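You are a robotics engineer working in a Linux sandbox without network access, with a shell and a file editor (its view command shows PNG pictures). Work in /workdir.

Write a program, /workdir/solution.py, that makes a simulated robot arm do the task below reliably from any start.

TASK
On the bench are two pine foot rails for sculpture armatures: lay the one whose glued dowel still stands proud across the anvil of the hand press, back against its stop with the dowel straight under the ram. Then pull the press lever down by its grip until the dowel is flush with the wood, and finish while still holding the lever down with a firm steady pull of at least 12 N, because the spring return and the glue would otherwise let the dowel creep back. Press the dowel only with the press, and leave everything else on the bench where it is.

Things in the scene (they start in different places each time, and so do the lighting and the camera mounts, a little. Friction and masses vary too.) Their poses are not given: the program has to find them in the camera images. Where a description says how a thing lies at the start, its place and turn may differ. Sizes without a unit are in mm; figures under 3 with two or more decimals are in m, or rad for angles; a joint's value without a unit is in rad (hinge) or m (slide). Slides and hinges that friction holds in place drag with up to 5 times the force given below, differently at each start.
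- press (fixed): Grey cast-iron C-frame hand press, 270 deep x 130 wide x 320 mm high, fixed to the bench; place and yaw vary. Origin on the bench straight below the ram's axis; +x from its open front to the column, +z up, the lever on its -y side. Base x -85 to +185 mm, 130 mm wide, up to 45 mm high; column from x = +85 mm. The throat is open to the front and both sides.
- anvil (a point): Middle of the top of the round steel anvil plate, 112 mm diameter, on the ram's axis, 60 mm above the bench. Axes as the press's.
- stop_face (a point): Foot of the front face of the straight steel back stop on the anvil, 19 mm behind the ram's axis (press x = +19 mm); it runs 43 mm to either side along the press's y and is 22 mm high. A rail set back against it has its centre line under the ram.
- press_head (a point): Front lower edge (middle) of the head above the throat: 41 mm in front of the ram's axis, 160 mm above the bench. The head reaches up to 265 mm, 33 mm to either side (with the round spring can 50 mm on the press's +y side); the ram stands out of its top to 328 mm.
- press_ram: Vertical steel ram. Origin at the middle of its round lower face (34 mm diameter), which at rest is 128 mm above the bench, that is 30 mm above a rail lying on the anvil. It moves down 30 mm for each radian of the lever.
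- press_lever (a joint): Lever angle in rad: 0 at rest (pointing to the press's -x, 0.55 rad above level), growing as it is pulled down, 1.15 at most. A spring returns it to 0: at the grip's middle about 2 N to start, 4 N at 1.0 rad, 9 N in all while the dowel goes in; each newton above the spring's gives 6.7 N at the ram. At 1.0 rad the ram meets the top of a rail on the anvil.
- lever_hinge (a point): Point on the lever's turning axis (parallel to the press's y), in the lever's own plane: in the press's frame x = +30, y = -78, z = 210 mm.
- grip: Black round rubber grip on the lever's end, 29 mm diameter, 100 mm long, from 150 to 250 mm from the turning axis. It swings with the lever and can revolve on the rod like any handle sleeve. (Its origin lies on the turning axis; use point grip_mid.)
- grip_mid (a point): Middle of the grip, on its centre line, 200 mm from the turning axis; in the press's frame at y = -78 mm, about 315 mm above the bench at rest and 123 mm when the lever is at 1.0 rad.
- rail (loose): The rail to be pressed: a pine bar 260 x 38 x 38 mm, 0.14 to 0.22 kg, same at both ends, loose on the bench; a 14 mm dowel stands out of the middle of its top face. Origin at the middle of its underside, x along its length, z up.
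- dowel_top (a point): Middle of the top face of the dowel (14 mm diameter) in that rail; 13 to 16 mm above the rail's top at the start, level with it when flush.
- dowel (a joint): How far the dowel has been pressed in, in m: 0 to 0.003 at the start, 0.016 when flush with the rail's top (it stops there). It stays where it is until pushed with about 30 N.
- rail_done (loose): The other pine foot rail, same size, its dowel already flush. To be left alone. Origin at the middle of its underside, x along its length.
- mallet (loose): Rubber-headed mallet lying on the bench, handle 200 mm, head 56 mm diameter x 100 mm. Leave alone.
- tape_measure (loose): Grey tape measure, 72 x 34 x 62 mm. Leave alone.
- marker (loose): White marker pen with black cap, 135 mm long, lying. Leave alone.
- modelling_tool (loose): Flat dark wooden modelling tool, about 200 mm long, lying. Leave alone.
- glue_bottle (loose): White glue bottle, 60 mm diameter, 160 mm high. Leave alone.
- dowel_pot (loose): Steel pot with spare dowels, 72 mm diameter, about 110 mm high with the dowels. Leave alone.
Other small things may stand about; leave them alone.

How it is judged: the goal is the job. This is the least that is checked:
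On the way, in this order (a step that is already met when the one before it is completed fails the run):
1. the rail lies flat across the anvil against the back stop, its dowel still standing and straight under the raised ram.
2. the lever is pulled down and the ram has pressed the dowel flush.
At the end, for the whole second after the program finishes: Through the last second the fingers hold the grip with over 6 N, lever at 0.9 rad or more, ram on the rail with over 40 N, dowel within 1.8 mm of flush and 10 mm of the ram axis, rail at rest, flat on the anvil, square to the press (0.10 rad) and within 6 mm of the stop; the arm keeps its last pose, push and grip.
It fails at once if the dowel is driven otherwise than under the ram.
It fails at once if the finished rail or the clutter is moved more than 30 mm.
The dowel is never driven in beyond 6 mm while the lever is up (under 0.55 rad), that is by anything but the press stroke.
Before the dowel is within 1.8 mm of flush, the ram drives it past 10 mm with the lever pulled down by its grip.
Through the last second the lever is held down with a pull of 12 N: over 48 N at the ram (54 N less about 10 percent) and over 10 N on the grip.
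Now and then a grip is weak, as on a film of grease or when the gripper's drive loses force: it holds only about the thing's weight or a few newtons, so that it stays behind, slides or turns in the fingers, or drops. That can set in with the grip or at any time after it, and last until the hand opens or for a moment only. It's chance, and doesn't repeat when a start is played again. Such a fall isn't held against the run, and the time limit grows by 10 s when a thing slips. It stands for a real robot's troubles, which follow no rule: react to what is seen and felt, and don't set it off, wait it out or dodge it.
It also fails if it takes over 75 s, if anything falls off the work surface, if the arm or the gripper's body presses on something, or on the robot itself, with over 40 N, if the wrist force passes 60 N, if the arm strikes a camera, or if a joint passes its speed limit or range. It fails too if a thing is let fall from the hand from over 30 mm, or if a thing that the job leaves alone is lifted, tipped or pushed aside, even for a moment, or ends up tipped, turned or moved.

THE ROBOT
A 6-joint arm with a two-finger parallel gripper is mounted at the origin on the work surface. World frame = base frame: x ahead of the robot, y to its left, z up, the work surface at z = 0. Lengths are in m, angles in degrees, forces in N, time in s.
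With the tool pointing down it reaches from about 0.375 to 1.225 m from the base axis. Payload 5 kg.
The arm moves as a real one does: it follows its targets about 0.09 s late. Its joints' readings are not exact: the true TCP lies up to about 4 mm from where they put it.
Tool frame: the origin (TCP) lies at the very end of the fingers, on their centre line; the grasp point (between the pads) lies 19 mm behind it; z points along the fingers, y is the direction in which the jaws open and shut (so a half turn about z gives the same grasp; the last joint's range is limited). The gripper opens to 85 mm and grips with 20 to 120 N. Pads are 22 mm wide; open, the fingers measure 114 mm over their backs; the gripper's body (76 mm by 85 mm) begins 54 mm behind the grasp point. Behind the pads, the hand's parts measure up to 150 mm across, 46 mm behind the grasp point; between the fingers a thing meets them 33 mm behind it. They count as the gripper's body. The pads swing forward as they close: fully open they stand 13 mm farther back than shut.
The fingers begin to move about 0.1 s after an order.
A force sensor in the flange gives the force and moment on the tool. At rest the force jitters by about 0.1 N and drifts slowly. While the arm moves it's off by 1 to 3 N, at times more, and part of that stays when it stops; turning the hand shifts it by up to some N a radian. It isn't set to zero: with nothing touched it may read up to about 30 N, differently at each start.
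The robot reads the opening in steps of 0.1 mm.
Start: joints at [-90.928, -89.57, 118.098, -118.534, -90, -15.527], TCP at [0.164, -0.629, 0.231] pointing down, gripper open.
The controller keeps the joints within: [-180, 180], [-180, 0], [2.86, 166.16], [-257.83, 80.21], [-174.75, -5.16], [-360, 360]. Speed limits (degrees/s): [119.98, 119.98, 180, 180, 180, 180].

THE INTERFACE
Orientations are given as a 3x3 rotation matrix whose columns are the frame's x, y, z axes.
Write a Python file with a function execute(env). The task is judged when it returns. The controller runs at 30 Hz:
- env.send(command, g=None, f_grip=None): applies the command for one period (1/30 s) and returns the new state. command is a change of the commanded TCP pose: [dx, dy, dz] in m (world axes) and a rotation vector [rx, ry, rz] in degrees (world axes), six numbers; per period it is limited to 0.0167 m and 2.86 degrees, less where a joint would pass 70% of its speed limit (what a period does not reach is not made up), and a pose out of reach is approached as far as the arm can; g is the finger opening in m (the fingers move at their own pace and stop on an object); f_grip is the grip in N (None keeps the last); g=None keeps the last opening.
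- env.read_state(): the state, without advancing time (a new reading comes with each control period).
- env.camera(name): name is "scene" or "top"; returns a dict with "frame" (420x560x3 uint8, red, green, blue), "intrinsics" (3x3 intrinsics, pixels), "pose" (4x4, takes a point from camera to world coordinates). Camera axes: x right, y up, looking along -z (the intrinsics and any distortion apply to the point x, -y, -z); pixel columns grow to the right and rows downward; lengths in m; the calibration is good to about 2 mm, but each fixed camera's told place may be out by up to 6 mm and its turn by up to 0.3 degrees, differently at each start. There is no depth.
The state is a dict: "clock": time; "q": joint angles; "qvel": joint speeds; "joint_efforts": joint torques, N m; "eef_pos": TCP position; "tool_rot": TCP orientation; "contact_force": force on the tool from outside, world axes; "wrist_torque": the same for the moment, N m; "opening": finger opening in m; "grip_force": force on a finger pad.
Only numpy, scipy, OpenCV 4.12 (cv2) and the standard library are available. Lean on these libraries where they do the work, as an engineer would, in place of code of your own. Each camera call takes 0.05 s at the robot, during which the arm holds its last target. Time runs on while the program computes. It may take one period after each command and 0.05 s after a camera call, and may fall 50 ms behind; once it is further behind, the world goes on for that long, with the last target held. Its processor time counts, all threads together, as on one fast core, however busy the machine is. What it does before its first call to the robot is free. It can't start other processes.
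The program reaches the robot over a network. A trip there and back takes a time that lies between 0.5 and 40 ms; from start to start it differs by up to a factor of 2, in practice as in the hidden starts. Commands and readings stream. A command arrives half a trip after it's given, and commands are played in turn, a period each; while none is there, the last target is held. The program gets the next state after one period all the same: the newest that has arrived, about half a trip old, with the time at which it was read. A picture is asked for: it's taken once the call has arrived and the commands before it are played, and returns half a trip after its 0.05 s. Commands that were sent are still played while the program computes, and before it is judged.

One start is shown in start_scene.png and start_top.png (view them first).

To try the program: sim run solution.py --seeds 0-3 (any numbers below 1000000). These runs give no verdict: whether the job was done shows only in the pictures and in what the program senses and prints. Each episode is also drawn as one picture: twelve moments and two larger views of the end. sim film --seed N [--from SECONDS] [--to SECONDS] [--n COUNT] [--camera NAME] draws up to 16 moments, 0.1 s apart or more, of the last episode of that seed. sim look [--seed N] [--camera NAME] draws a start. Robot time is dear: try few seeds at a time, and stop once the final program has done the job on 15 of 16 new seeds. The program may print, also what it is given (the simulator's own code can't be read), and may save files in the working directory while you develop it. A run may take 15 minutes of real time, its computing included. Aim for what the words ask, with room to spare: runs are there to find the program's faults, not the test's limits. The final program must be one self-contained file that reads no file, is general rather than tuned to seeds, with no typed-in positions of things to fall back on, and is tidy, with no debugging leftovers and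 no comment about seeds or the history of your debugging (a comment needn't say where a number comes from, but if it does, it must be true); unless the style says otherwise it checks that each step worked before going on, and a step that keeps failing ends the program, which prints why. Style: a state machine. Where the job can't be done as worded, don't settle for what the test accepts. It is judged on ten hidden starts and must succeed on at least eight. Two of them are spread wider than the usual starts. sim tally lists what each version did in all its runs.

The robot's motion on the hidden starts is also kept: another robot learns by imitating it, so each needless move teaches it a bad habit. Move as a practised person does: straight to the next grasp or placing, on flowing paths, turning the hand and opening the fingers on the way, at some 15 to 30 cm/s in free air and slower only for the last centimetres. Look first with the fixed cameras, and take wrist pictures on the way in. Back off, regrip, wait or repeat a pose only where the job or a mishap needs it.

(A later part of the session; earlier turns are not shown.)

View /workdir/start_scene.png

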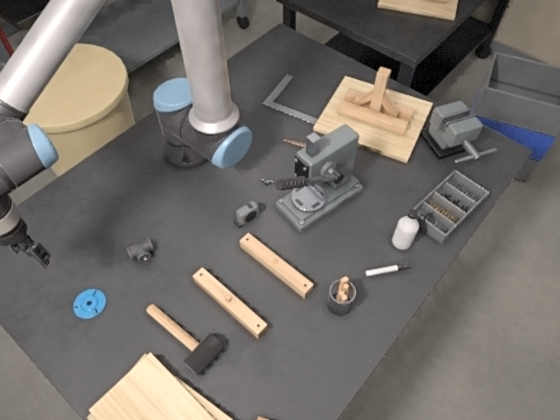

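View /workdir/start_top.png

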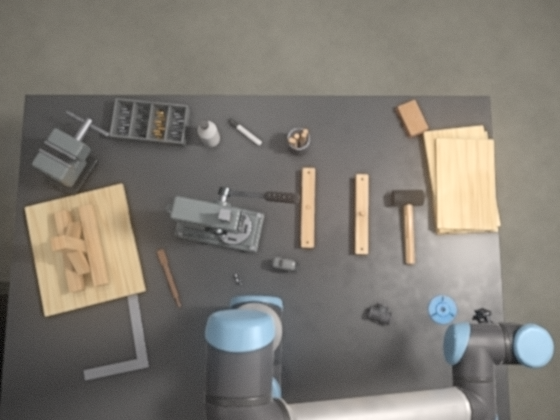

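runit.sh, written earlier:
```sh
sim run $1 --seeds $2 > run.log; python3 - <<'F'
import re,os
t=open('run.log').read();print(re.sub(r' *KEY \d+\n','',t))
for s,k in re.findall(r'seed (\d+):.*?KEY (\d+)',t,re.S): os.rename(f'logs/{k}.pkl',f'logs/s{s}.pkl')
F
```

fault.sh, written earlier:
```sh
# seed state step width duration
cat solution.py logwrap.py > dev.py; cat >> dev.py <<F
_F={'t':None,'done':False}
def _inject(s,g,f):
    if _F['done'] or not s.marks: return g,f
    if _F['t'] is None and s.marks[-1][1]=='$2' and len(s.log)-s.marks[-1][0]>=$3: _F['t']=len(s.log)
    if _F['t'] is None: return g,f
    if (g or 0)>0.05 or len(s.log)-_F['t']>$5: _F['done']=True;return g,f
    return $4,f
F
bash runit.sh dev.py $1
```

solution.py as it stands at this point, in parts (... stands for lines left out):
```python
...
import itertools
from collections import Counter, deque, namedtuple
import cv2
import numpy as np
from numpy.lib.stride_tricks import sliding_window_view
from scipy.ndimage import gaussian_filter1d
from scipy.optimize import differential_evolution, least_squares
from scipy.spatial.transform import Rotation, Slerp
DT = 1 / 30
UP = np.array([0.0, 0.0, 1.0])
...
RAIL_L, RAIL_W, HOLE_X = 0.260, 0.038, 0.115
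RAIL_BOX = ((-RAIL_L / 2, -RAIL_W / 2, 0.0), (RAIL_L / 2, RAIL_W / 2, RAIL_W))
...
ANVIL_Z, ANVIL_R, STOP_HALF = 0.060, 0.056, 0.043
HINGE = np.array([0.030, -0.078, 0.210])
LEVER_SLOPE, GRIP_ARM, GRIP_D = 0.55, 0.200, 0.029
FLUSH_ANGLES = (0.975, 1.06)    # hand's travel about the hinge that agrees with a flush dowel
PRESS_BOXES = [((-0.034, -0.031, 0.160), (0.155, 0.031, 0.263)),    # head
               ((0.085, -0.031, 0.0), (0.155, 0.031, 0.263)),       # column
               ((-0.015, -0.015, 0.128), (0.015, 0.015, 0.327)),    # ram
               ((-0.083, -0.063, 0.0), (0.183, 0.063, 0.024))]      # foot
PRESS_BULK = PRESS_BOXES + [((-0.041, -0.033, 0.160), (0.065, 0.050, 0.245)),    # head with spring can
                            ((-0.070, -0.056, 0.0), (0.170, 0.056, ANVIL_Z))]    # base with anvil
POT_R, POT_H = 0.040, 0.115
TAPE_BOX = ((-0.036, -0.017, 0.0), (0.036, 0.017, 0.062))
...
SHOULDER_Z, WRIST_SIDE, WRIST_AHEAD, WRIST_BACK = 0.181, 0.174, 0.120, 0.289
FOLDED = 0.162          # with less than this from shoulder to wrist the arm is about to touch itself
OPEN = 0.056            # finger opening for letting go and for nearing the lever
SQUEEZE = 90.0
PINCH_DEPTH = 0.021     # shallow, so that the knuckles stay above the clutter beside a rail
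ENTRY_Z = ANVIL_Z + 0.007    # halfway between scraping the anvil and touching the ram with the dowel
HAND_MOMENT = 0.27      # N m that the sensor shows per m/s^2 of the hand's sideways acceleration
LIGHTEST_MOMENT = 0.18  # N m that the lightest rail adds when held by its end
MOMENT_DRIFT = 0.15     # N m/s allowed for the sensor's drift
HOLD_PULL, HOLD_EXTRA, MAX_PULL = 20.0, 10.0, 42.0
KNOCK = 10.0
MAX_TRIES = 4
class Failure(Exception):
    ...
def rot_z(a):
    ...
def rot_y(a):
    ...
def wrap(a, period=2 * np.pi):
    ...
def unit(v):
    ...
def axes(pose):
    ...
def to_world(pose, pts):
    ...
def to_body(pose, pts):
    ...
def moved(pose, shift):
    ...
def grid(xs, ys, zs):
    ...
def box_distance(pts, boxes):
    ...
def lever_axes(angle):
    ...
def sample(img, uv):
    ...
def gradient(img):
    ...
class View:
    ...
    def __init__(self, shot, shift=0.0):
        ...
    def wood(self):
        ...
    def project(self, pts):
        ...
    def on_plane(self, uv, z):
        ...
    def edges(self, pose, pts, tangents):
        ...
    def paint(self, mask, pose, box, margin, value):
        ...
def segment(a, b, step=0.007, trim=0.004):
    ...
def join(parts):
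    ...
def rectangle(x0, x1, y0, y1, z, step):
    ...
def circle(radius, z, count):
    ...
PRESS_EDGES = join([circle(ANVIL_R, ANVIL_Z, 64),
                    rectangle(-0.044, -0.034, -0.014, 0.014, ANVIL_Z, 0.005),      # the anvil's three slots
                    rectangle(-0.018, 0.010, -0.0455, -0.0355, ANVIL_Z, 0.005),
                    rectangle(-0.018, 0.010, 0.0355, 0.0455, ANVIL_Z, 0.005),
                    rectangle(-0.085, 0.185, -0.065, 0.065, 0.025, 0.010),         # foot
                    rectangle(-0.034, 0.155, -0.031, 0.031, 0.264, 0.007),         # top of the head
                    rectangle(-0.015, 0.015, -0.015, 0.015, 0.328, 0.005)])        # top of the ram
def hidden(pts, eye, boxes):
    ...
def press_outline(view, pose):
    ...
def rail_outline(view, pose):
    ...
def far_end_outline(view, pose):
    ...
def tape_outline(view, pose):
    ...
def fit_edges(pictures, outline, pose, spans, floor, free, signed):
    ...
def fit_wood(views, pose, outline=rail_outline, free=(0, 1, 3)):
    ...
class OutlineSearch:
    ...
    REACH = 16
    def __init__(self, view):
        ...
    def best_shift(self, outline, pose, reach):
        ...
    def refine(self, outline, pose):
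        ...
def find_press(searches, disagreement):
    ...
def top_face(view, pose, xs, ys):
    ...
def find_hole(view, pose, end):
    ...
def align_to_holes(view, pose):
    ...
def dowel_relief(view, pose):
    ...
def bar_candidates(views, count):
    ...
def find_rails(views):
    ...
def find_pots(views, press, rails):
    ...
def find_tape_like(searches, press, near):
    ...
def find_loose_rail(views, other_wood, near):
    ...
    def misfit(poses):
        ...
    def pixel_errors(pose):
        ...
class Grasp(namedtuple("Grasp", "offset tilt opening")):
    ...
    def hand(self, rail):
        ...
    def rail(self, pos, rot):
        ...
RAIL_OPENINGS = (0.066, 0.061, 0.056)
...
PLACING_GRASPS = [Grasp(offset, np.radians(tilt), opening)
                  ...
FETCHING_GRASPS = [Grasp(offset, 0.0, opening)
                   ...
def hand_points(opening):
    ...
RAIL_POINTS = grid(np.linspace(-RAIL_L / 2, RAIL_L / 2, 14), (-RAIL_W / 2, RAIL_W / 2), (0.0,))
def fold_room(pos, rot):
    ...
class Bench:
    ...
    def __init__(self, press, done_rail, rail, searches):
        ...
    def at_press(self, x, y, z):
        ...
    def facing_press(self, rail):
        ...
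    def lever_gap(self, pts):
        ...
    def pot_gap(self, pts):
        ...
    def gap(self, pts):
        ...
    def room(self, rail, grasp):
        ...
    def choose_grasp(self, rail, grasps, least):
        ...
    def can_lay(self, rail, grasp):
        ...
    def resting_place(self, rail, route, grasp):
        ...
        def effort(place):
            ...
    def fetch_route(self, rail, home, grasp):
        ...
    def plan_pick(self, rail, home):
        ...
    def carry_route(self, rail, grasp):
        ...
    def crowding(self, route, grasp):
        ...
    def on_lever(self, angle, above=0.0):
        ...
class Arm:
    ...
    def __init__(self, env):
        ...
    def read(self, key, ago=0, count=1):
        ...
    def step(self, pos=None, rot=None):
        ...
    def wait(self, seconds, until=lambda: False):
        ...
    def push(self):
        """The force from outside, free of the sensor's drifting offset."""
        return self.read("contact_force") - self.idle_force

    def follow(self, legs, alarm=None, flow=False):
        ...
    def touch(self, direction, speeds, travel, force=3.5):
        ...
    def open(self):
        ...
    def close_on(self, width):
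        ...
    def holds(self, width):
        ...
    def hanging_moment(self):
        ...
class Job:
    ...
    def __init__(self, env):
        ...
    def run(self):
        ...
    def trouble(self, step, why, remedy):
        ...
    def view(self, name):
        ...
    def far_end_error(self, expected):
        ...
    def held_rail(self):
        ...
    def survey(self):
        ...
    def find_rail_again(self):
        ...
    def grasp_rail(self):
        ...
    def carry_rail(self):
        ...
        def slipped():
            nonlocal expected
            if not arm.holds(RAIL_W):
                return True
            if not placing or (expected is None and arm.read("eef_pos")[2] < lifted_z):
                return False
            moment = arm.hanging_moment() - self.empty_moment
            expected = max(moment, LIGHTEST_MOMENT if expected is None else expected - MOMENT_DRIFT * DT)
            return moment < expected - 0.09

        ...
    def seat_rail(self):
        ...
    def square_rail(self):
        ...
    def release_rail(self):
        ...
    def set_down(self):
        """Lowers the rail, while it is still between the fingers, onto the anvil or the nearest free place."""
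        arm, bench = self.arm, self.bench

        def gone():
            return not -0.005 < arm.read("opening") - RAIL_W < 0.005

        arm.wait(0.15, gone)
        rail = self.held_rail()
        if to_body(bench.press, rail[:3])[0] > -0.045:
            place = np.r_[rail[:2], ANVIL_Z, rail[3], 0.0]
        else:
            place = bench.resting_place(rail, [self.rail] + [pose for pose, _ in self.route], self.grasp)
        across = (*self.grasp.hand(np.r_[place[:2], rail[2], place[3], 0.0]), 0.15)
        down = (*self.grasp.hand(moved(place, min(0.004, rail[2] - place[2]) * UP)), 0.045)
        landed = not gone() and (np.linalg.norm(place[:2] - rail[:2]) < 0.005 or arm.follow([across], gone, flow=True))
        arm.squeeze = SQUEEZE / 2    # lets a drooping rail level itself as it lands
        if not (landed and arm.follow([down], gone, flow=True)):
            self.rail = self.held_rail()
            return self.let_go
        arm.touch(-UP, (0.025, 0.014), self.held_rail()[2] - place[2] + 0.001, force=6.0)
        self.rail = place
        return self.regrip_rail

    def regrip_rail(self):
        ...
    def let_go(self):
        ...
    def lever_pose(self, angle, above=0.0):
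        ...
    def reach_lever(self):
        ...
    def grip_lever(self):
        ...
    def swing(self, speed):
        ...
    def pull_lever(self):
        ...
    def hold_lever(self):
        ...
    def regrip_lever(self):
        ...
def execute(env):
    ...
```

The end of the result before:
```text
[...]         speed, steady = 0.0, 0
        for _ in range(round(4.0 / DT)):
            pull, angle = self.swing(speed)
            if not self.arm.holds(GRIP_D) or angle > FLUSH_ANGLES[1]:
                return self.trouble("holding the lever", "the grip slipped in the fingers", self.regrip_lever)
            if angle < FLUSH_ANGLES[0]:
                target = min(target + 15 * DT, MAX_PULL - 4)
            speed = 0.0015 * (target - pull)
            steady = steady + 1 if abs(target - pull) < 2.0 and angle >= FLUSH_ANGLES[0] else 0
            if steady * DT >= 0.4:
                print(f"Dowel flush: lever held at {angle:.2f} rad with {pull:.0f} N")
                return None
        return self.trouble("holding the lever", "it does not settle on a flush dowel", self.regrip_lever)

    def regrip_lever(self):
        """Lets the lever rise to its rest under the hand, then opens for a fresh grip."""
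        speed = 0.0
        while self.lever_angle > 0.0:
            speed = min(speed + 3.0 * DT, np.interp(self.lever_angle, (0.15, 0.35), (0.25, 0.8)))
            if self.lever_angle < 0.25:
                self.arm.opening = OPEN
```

```bash
cd /workdir && sed -n 1100,1120p solution.py; echo ------; cat logwrap.py; echo ------; cat runit.sh; echo ------; cat fault.sh; echo -----; cat ed.py; sim tally | tail -40
```

```bash
cd /workdir && python3 - <<'E'
import pickle,glob,numpy as np
for f in sorted(glob.glob('logs/s*.pkl')):
    d=pickle.load(open(f,'rb'))
    print(f,type(d), list(d.keys()) if isinstance(d,dict) else len(d))
E
cat show.py
```

```text
                self.arm.opening = OPEN
            self.swing(-min(speed, self.lever_angle / DT + 1e-9))
        self.arm.open()
        self.arm.wait(0.2)
        self.arm.idle_force = self.arm.read("contact_force")
        return self.grip_lever


def execute(env):
    cv2.setNumThreads(1)
    try:
        Job(env).run()
    except Failure as failure:
        print(f"Stopped: {failure}")
------

import pickle as _pk
class _Log:
    def __init__(s,env): s.e=env;s.log=[];s.shots=[];s.marks=[]
    def read_state(s): return s.e.read_state()
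    def send(s,c,g=None,f_grip=None):
        g,f_grip=_inject(s,g,f_grip)
        st=s.e.send(c,g,f_grip);s.log.append((np.array(c),g,f_grip,st));return st
    def camera(s,n):
        c=s.e.camera(n);s.shots.append((len(s.log),n,c));return c
def _inject(s,g,f): return g,f
def _run(self):
    state=self.survey;tl=[]
    try:
        while state:
            _L.marks.append((len(_L.log),state.__name__));_L.job=self;tl.append('%s %.1f'%(state.__name__,self.arm.read('clock')));state=state()
    finally:
        print(', '.join(tl));print('grasp',np.round(self.grasp,3),'route z',[round(float(p[2]),3) for p,_ in self.route][:1],'shift',np.round(self.lever_shift@axes(self.bench.press)*1e3,1),'drag',round(self.dowel_drag,1))
Job.run=_run
_fe=Job.far_end_error
def _fe2(self,e):
    r=_fe(self,e);_L.fe.append((len(_L.shots),e,r,dict(self.camera_shift)));print('far end',None if r is None else np.round(r[:2]*1e3,1));return r
Job.far_end_error=_fe2
_execute=execute
def execute(env):
    global _L
    L=_L=_Log(env);L.fe=[]
    try: _execute(L)
    finally:
        k='%d'%(abs(L.shots[0][2]['pose'][0,3]*1e6));print('KEY',k)
        _pk.dump((L.log,L.shots,L.marks,L.fe),open('/workdir/logs/%s.pkl'%k,'wb'))
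------
sim run $1 --seeds $2 > run.log; python3 - <<'F'
import re,os
t=open('run.log').read();print(re.sub(r' *KEY \d+\n','',t))
for s,k in re.findall(r'seed (\d+):.*?KEY (\d+)',t,re.S): os.rename(f'logs/{k}.pkl',f'logs/s{s}.pkl')
F
------
# seed state step width duration
cat solution.py logwrap.py > dev.py; cat >> dev.py <<F
_F={'t':None,'done':False}
def _inject(s,g,f):
    if _F['done'] or not s.marks: return g,f
    if _F['t'] is None and s.marks[-1][1]=='$2' and len(s.log)-s.marks[-1][0]>=$3: _F['t']=len(s.log)
    if _F['t'] is None: return g,f
    if (g or 0)>0.05 or len(s.log)-_F['t']>$5: _F['done']=True;return g,f
    return $4,f
F
bash runit.sh dev.py $1
-----
class Ed:
    def __init__(s): s.s=open('/workdir/solution.py').read()
    def rep(s,a,b):
        assert s.s.count(a)==1,(s.s.count(a),a)
        s.s=s.s.replace(a,b)
    def between(s,a,b,new):
        i=s.s.index(a);j=s.s.index(b,i);s.s=s.s[:i]+new+s.s[j:]
    def save(s): open('/workdir/solution.py','w').write(s.s)
versions 1-3: 17 runs
version 4, dev.py: 1 runs, on seeds 13; peak wrist force 28 N, highest fall 0 mm, largest shift of a thing to be left alone 1 mm
version 5, dev.py: 1 runs, on seeds 8; peak wrist force 3 N, highest fall 0 mm, largest shift of a thing to be left alone 0 mm
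version 6, dev.py: 3 runs, on seeds 0-2; peak wrist force 53 N, highest fall 0 mm, largest shift of a thing to be left alone 0 mm
version 7, dev.py: 2 runs, on seeds 0-1; peak wrist force 19 N, highest fall 0 mm, largest shift of a thing to be left alone 0 mm
version 8, dev.py: 4 runs, on seeds 1-4; peak wrist force 24 N, highest fall 0 mm, largest shift of a thing to be left alone 0 mm
version 9, dev.py: 1 runs, on seeds 6; peak wrist force 28 N, highest fall 0 mm, largest shift of a thing to be left alone 0 mm
version 10, dev.py: 1 runs, on seeds 7; peak wrist force 60 N, highest fall 50 mm, largest shift of a thing to be left alone 2 mm
version 11, dev.py: 1 runs, on seeds 8; peak wrist force 21 N, highest fall 0 mm, largest shift of a thing to be left alone 0 mm
version 12, dev.py: 1 runs, on seeds 9; peak wrist force 20 N, highest fall 0 mm, largest shift of a thing to be left alone 0 mm
version 13, dev.py: 1 runs, on seeds 7; peak wrist force 25 N, highest fall 59 mm, largest shift of a thing to be left alone 0 mm
version 14, dev.py: 1 runs, on seeds 10; peak wrist force 21 N, highest fall 0 mm, largest shift of a thing to be left alone 0 mm
version 15, dev.py: 2 runs, on seeds 174,198; peak wrist force 25 N, highest fall 0 mm, largest shift of a thing to be left alone 0 mm
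The program as it stands hasn't run.
```

```text
logs/s0.pkl <class 'tuple'> 4
logs/s1.pkl <class 'tuple'> 4
logs/s10.pkl <class 'tuple'> 4
logs/s13.pkl <class 'tuple'> 3
logs/s174.pkl <class 'tuple'> 4
logs/s198.pkl <class 'tuple'> 4
logs/s2.pkl <class 'tuple'> 4
logs/s3.pkl <class 'tuple'> 4
logs/s4.pkl <class 'tuple'> 4
logs/s5.pkl <class 'tuple'> 3
logs/s6.pkl <class 'tuple'> 4
logs/s7.pkl <class 'tuple'> 4
logs/s8.pkl <class 'tuple'> 4
logs/s9.pkl <class 'tuple'> 4
import sys,pickle,numpy as np
log,shots,marks,*_=pickle.load(open(f'logs/s{sys.argv[1]}.pkl','rb'))
a,b,st=(list(map(float,sys.argv[2:]))+[0,99,1][len(sys.argv)-2:])
f0=log[0][3]['contact_force'];t0=log[0][3]['wrist_torque'];M={}
for i,m in marks:M[i]=M.get(i,'')+' '+m
c=log[0][3]['eef_pos'].copy()
fm=lambda v,f:' '.join(f%x for x in v)
for i,(cmd,g,f,s) in enumerate(log):
    c+=cmd[:3]
    if a<=s['clock']<=b and (i%st==0 or i in M): print('%5.2f'%s['clock'],fm(s['eef_pos']*1e3,'%6.1f'),'|',fm((c-s['eef_pos'])*1e3,'%5.1f'),'|',fm(s['contact_force']-f0,'%5.1f'),'|',fm(s['wrist_torque']-t0,'%5.2f'),'| %4.1f %3.0f'%(s['opening']*1e3,s['grip_force']),M.get(i,''))
```

```bash
cd /workdir && python3 - <<'E'
import pickle,glob,numpy as np
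for n in (0,1,2,3,4,6,7,8,9,10,174,198):
    log,shots,marks,*_=pickle.load(open(f'logs/s{n}.pkl','rb'))
    G=np.array([s['grip_force'] for *_,s in log]);T=[s['clock'] for *_,s in log]
    ev=[]
    for i in range(1,len(G)):
        if G[i-1]>70 and G[i]<=70 and (log[i][1] or 0)<0.01 and log[i][2]>80:
            j=i
            while j<len(G) and G[j]<30 or j<i+3: j+=1
            st=[m for k,m in marks if k<=i][-1]
            ev.append((round(T[i],2),st,'dur',j-i,'cmd',[ (None if l[1] is None else round(l[1],3),l[2]) for l in log[j-1:j+1]]))
    print(n,ev, [m for _,m in marks].count('carry_rail'))
E
```

```text
0 [] 1
1 [] 1
2 [] 1
3 [] 1
4 [(4.03, 'carry_rail', 'dur', 3, 'cmd', [(0.0, 90.0), (0.0, 90.0)])] 1
6 [] 2
7 [(16.08, 'carry_rail', 'dur', 5, 'cmd', [(0.0, 90.0), (0.0, 45.0)])] 4
8 [] 1
9 [] 1
10 [(3.93, 'carry_rail', 'dur', 5, 'cmd', [(0.0, 90.0), (0.0, 45.0)])] 3
174 [] 1
198 [(9.68, 'carry_rail', 'dur', 5, 'cmd', [(0.0, 90.0), (0.0, 45.0)])] 3
```

```bash
cd /workdir && python3 - <<'E'
from ed import Ed
e=Ed()
e.rep('''        """The force from outside, free of the sensor's drifting offset."""
''','''        """The force from outside, free of the sensor's drifting offset and of the jolt of fingers snapping tight."""
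        if self.read("grip_force") > self.read("grip_force", ago=1) + 15.0:
            return np.zeros(3)
''')
e.rep('''        arm.squeeze = SQUEEZE / 2    # lets a drooping rail level itself as it lands
''','''        if arm.holds(RAIL_W):
            arm.squeeze = SQUEEZE / 2    # lets a drooping rail level itself as it lands
''')
e.rep('''            expected = max(moment''','''            expected = max(moment''')
e.save()
E
awk 'length>120' solution.py; python3 -m pyflakes solution.py 2>&1 | head; cat solution.py logwrap.py > dev.py; bash runit.sh dev.py 200-203
```

```text
seed 200: ran (18.68 s, 0.41 s of it while the program computed)
  peaks (forces smoothed over 0.04 s; joint_speed as a share of its limit): {'wrist_N': 21.82, 'joint_speed': 0.45}
  printed:
    far end [-0.   2.2]
    far end [0.8 1. ]
    Dowel flush: lever held at 1.01 rad with 19 N
    survey 0.0, grasp_rail 0.0, carry_rail 4.3, seat_rail 7.9, square_rail 9.7, release_rail 9.7, reach_lever 9.9, grip_lever 12.9, pull_lever 13.8, hold_lever 16.2
    grasp [0.1   0.14  0.066] route z [0.135] shift [ 5.8 -2.1  0.1] drag 8.2
seed 201: ran (17.59 s, 0.39 s of it while the program computed)
  peaks (forces smoothed over 0.04 s; joint_speed as a share of its limit): {'wrist_N': 20.1, 'joint_speed': 0.46}
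  printed:
    far end [ 1.4 -1. ]
    far end [ 2.  -3.2]
    Dowel flush: lever held at 1.00 rad with 19 N
    survey 0.0, grasp_rail 0.0, carry_rail 4.4, seat_rail 7.3, square_rail 8.6, release_rail 8.6, reach_lever 8.9, grip_lever 11.9, pull_lever 12.8, hold_lever 15.1
    grasp [0.1   0.14  0.066] route z [0.085] shift [ 0.2 -0.3  0.2] drag 8.9
seed 202: ran (19.97 s, 0.39 s of it while the program computed)
  peaks (forces smoothed over 0.04 s; joint_speed as a share of its limit): {'wrist_N': 21.65, 'joint_speed': 0.46}
  printed:
    carrying the rail: it shifted in the fingers; trying again
    far end [-1.5  1.3]
    far end [-1.1 -1.2]
    far end [-1.1 -1.5]
    Dowel flush: lever held at 1.01 rad with 20 N
    survey 0.0, grasp_rail 0.0, carry_rail 3.5, set_down 3.7, regrip_rail 4.5, grasp_rail 4.7, carry_rail 5.7, seat_rail 9.4, square_rail 11.2, release_rail 11.2, reach_lever 11.5, grip_lever 14.5, pull_lever 15.4, hold_lever 17.7
    grasp [0.1   0.14  0.066] route z [0.085] shift [ 7.  -0.4  0.2] drag 10.6
seed 203: ran (17.5 s, 0.41 s of it while the program computed)
  peaks (forces smoothed over 0.04 s; joint_speed as a share of its limit): {'wrist_N': 22.85, 'joint_speed': 0.44}
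  printed:
    far end [-3.7 -0.8]
    far end [-3.3 -2.7]
    Dowel flush: lever held at 1.00 rad with 19 N
    survey 0.0, grasp_rail 0.0, carry_rail 4.6, seat_rail 7.3, square_rail 8.8, release_rail 8.8, reach_lever 9.0, grip_lever 12.0, pull_lever 12.9, hold_lever 15.2
    grasp [0.1   0.14  0.066] route z [0.085] shift [ 0.7 -0.4  0.2] drag 8.8
seed 200 drawn, picture: /workdir/pics/film_40_200.png
seed 201 drawn, picture: /workdir/pics/film_40_201.png
seed 202 drawn, picture: /workdir/pics/film_40_202.png
seed 203 drawn, picture: /workdir/pics/film_40_203.png
4 run
```

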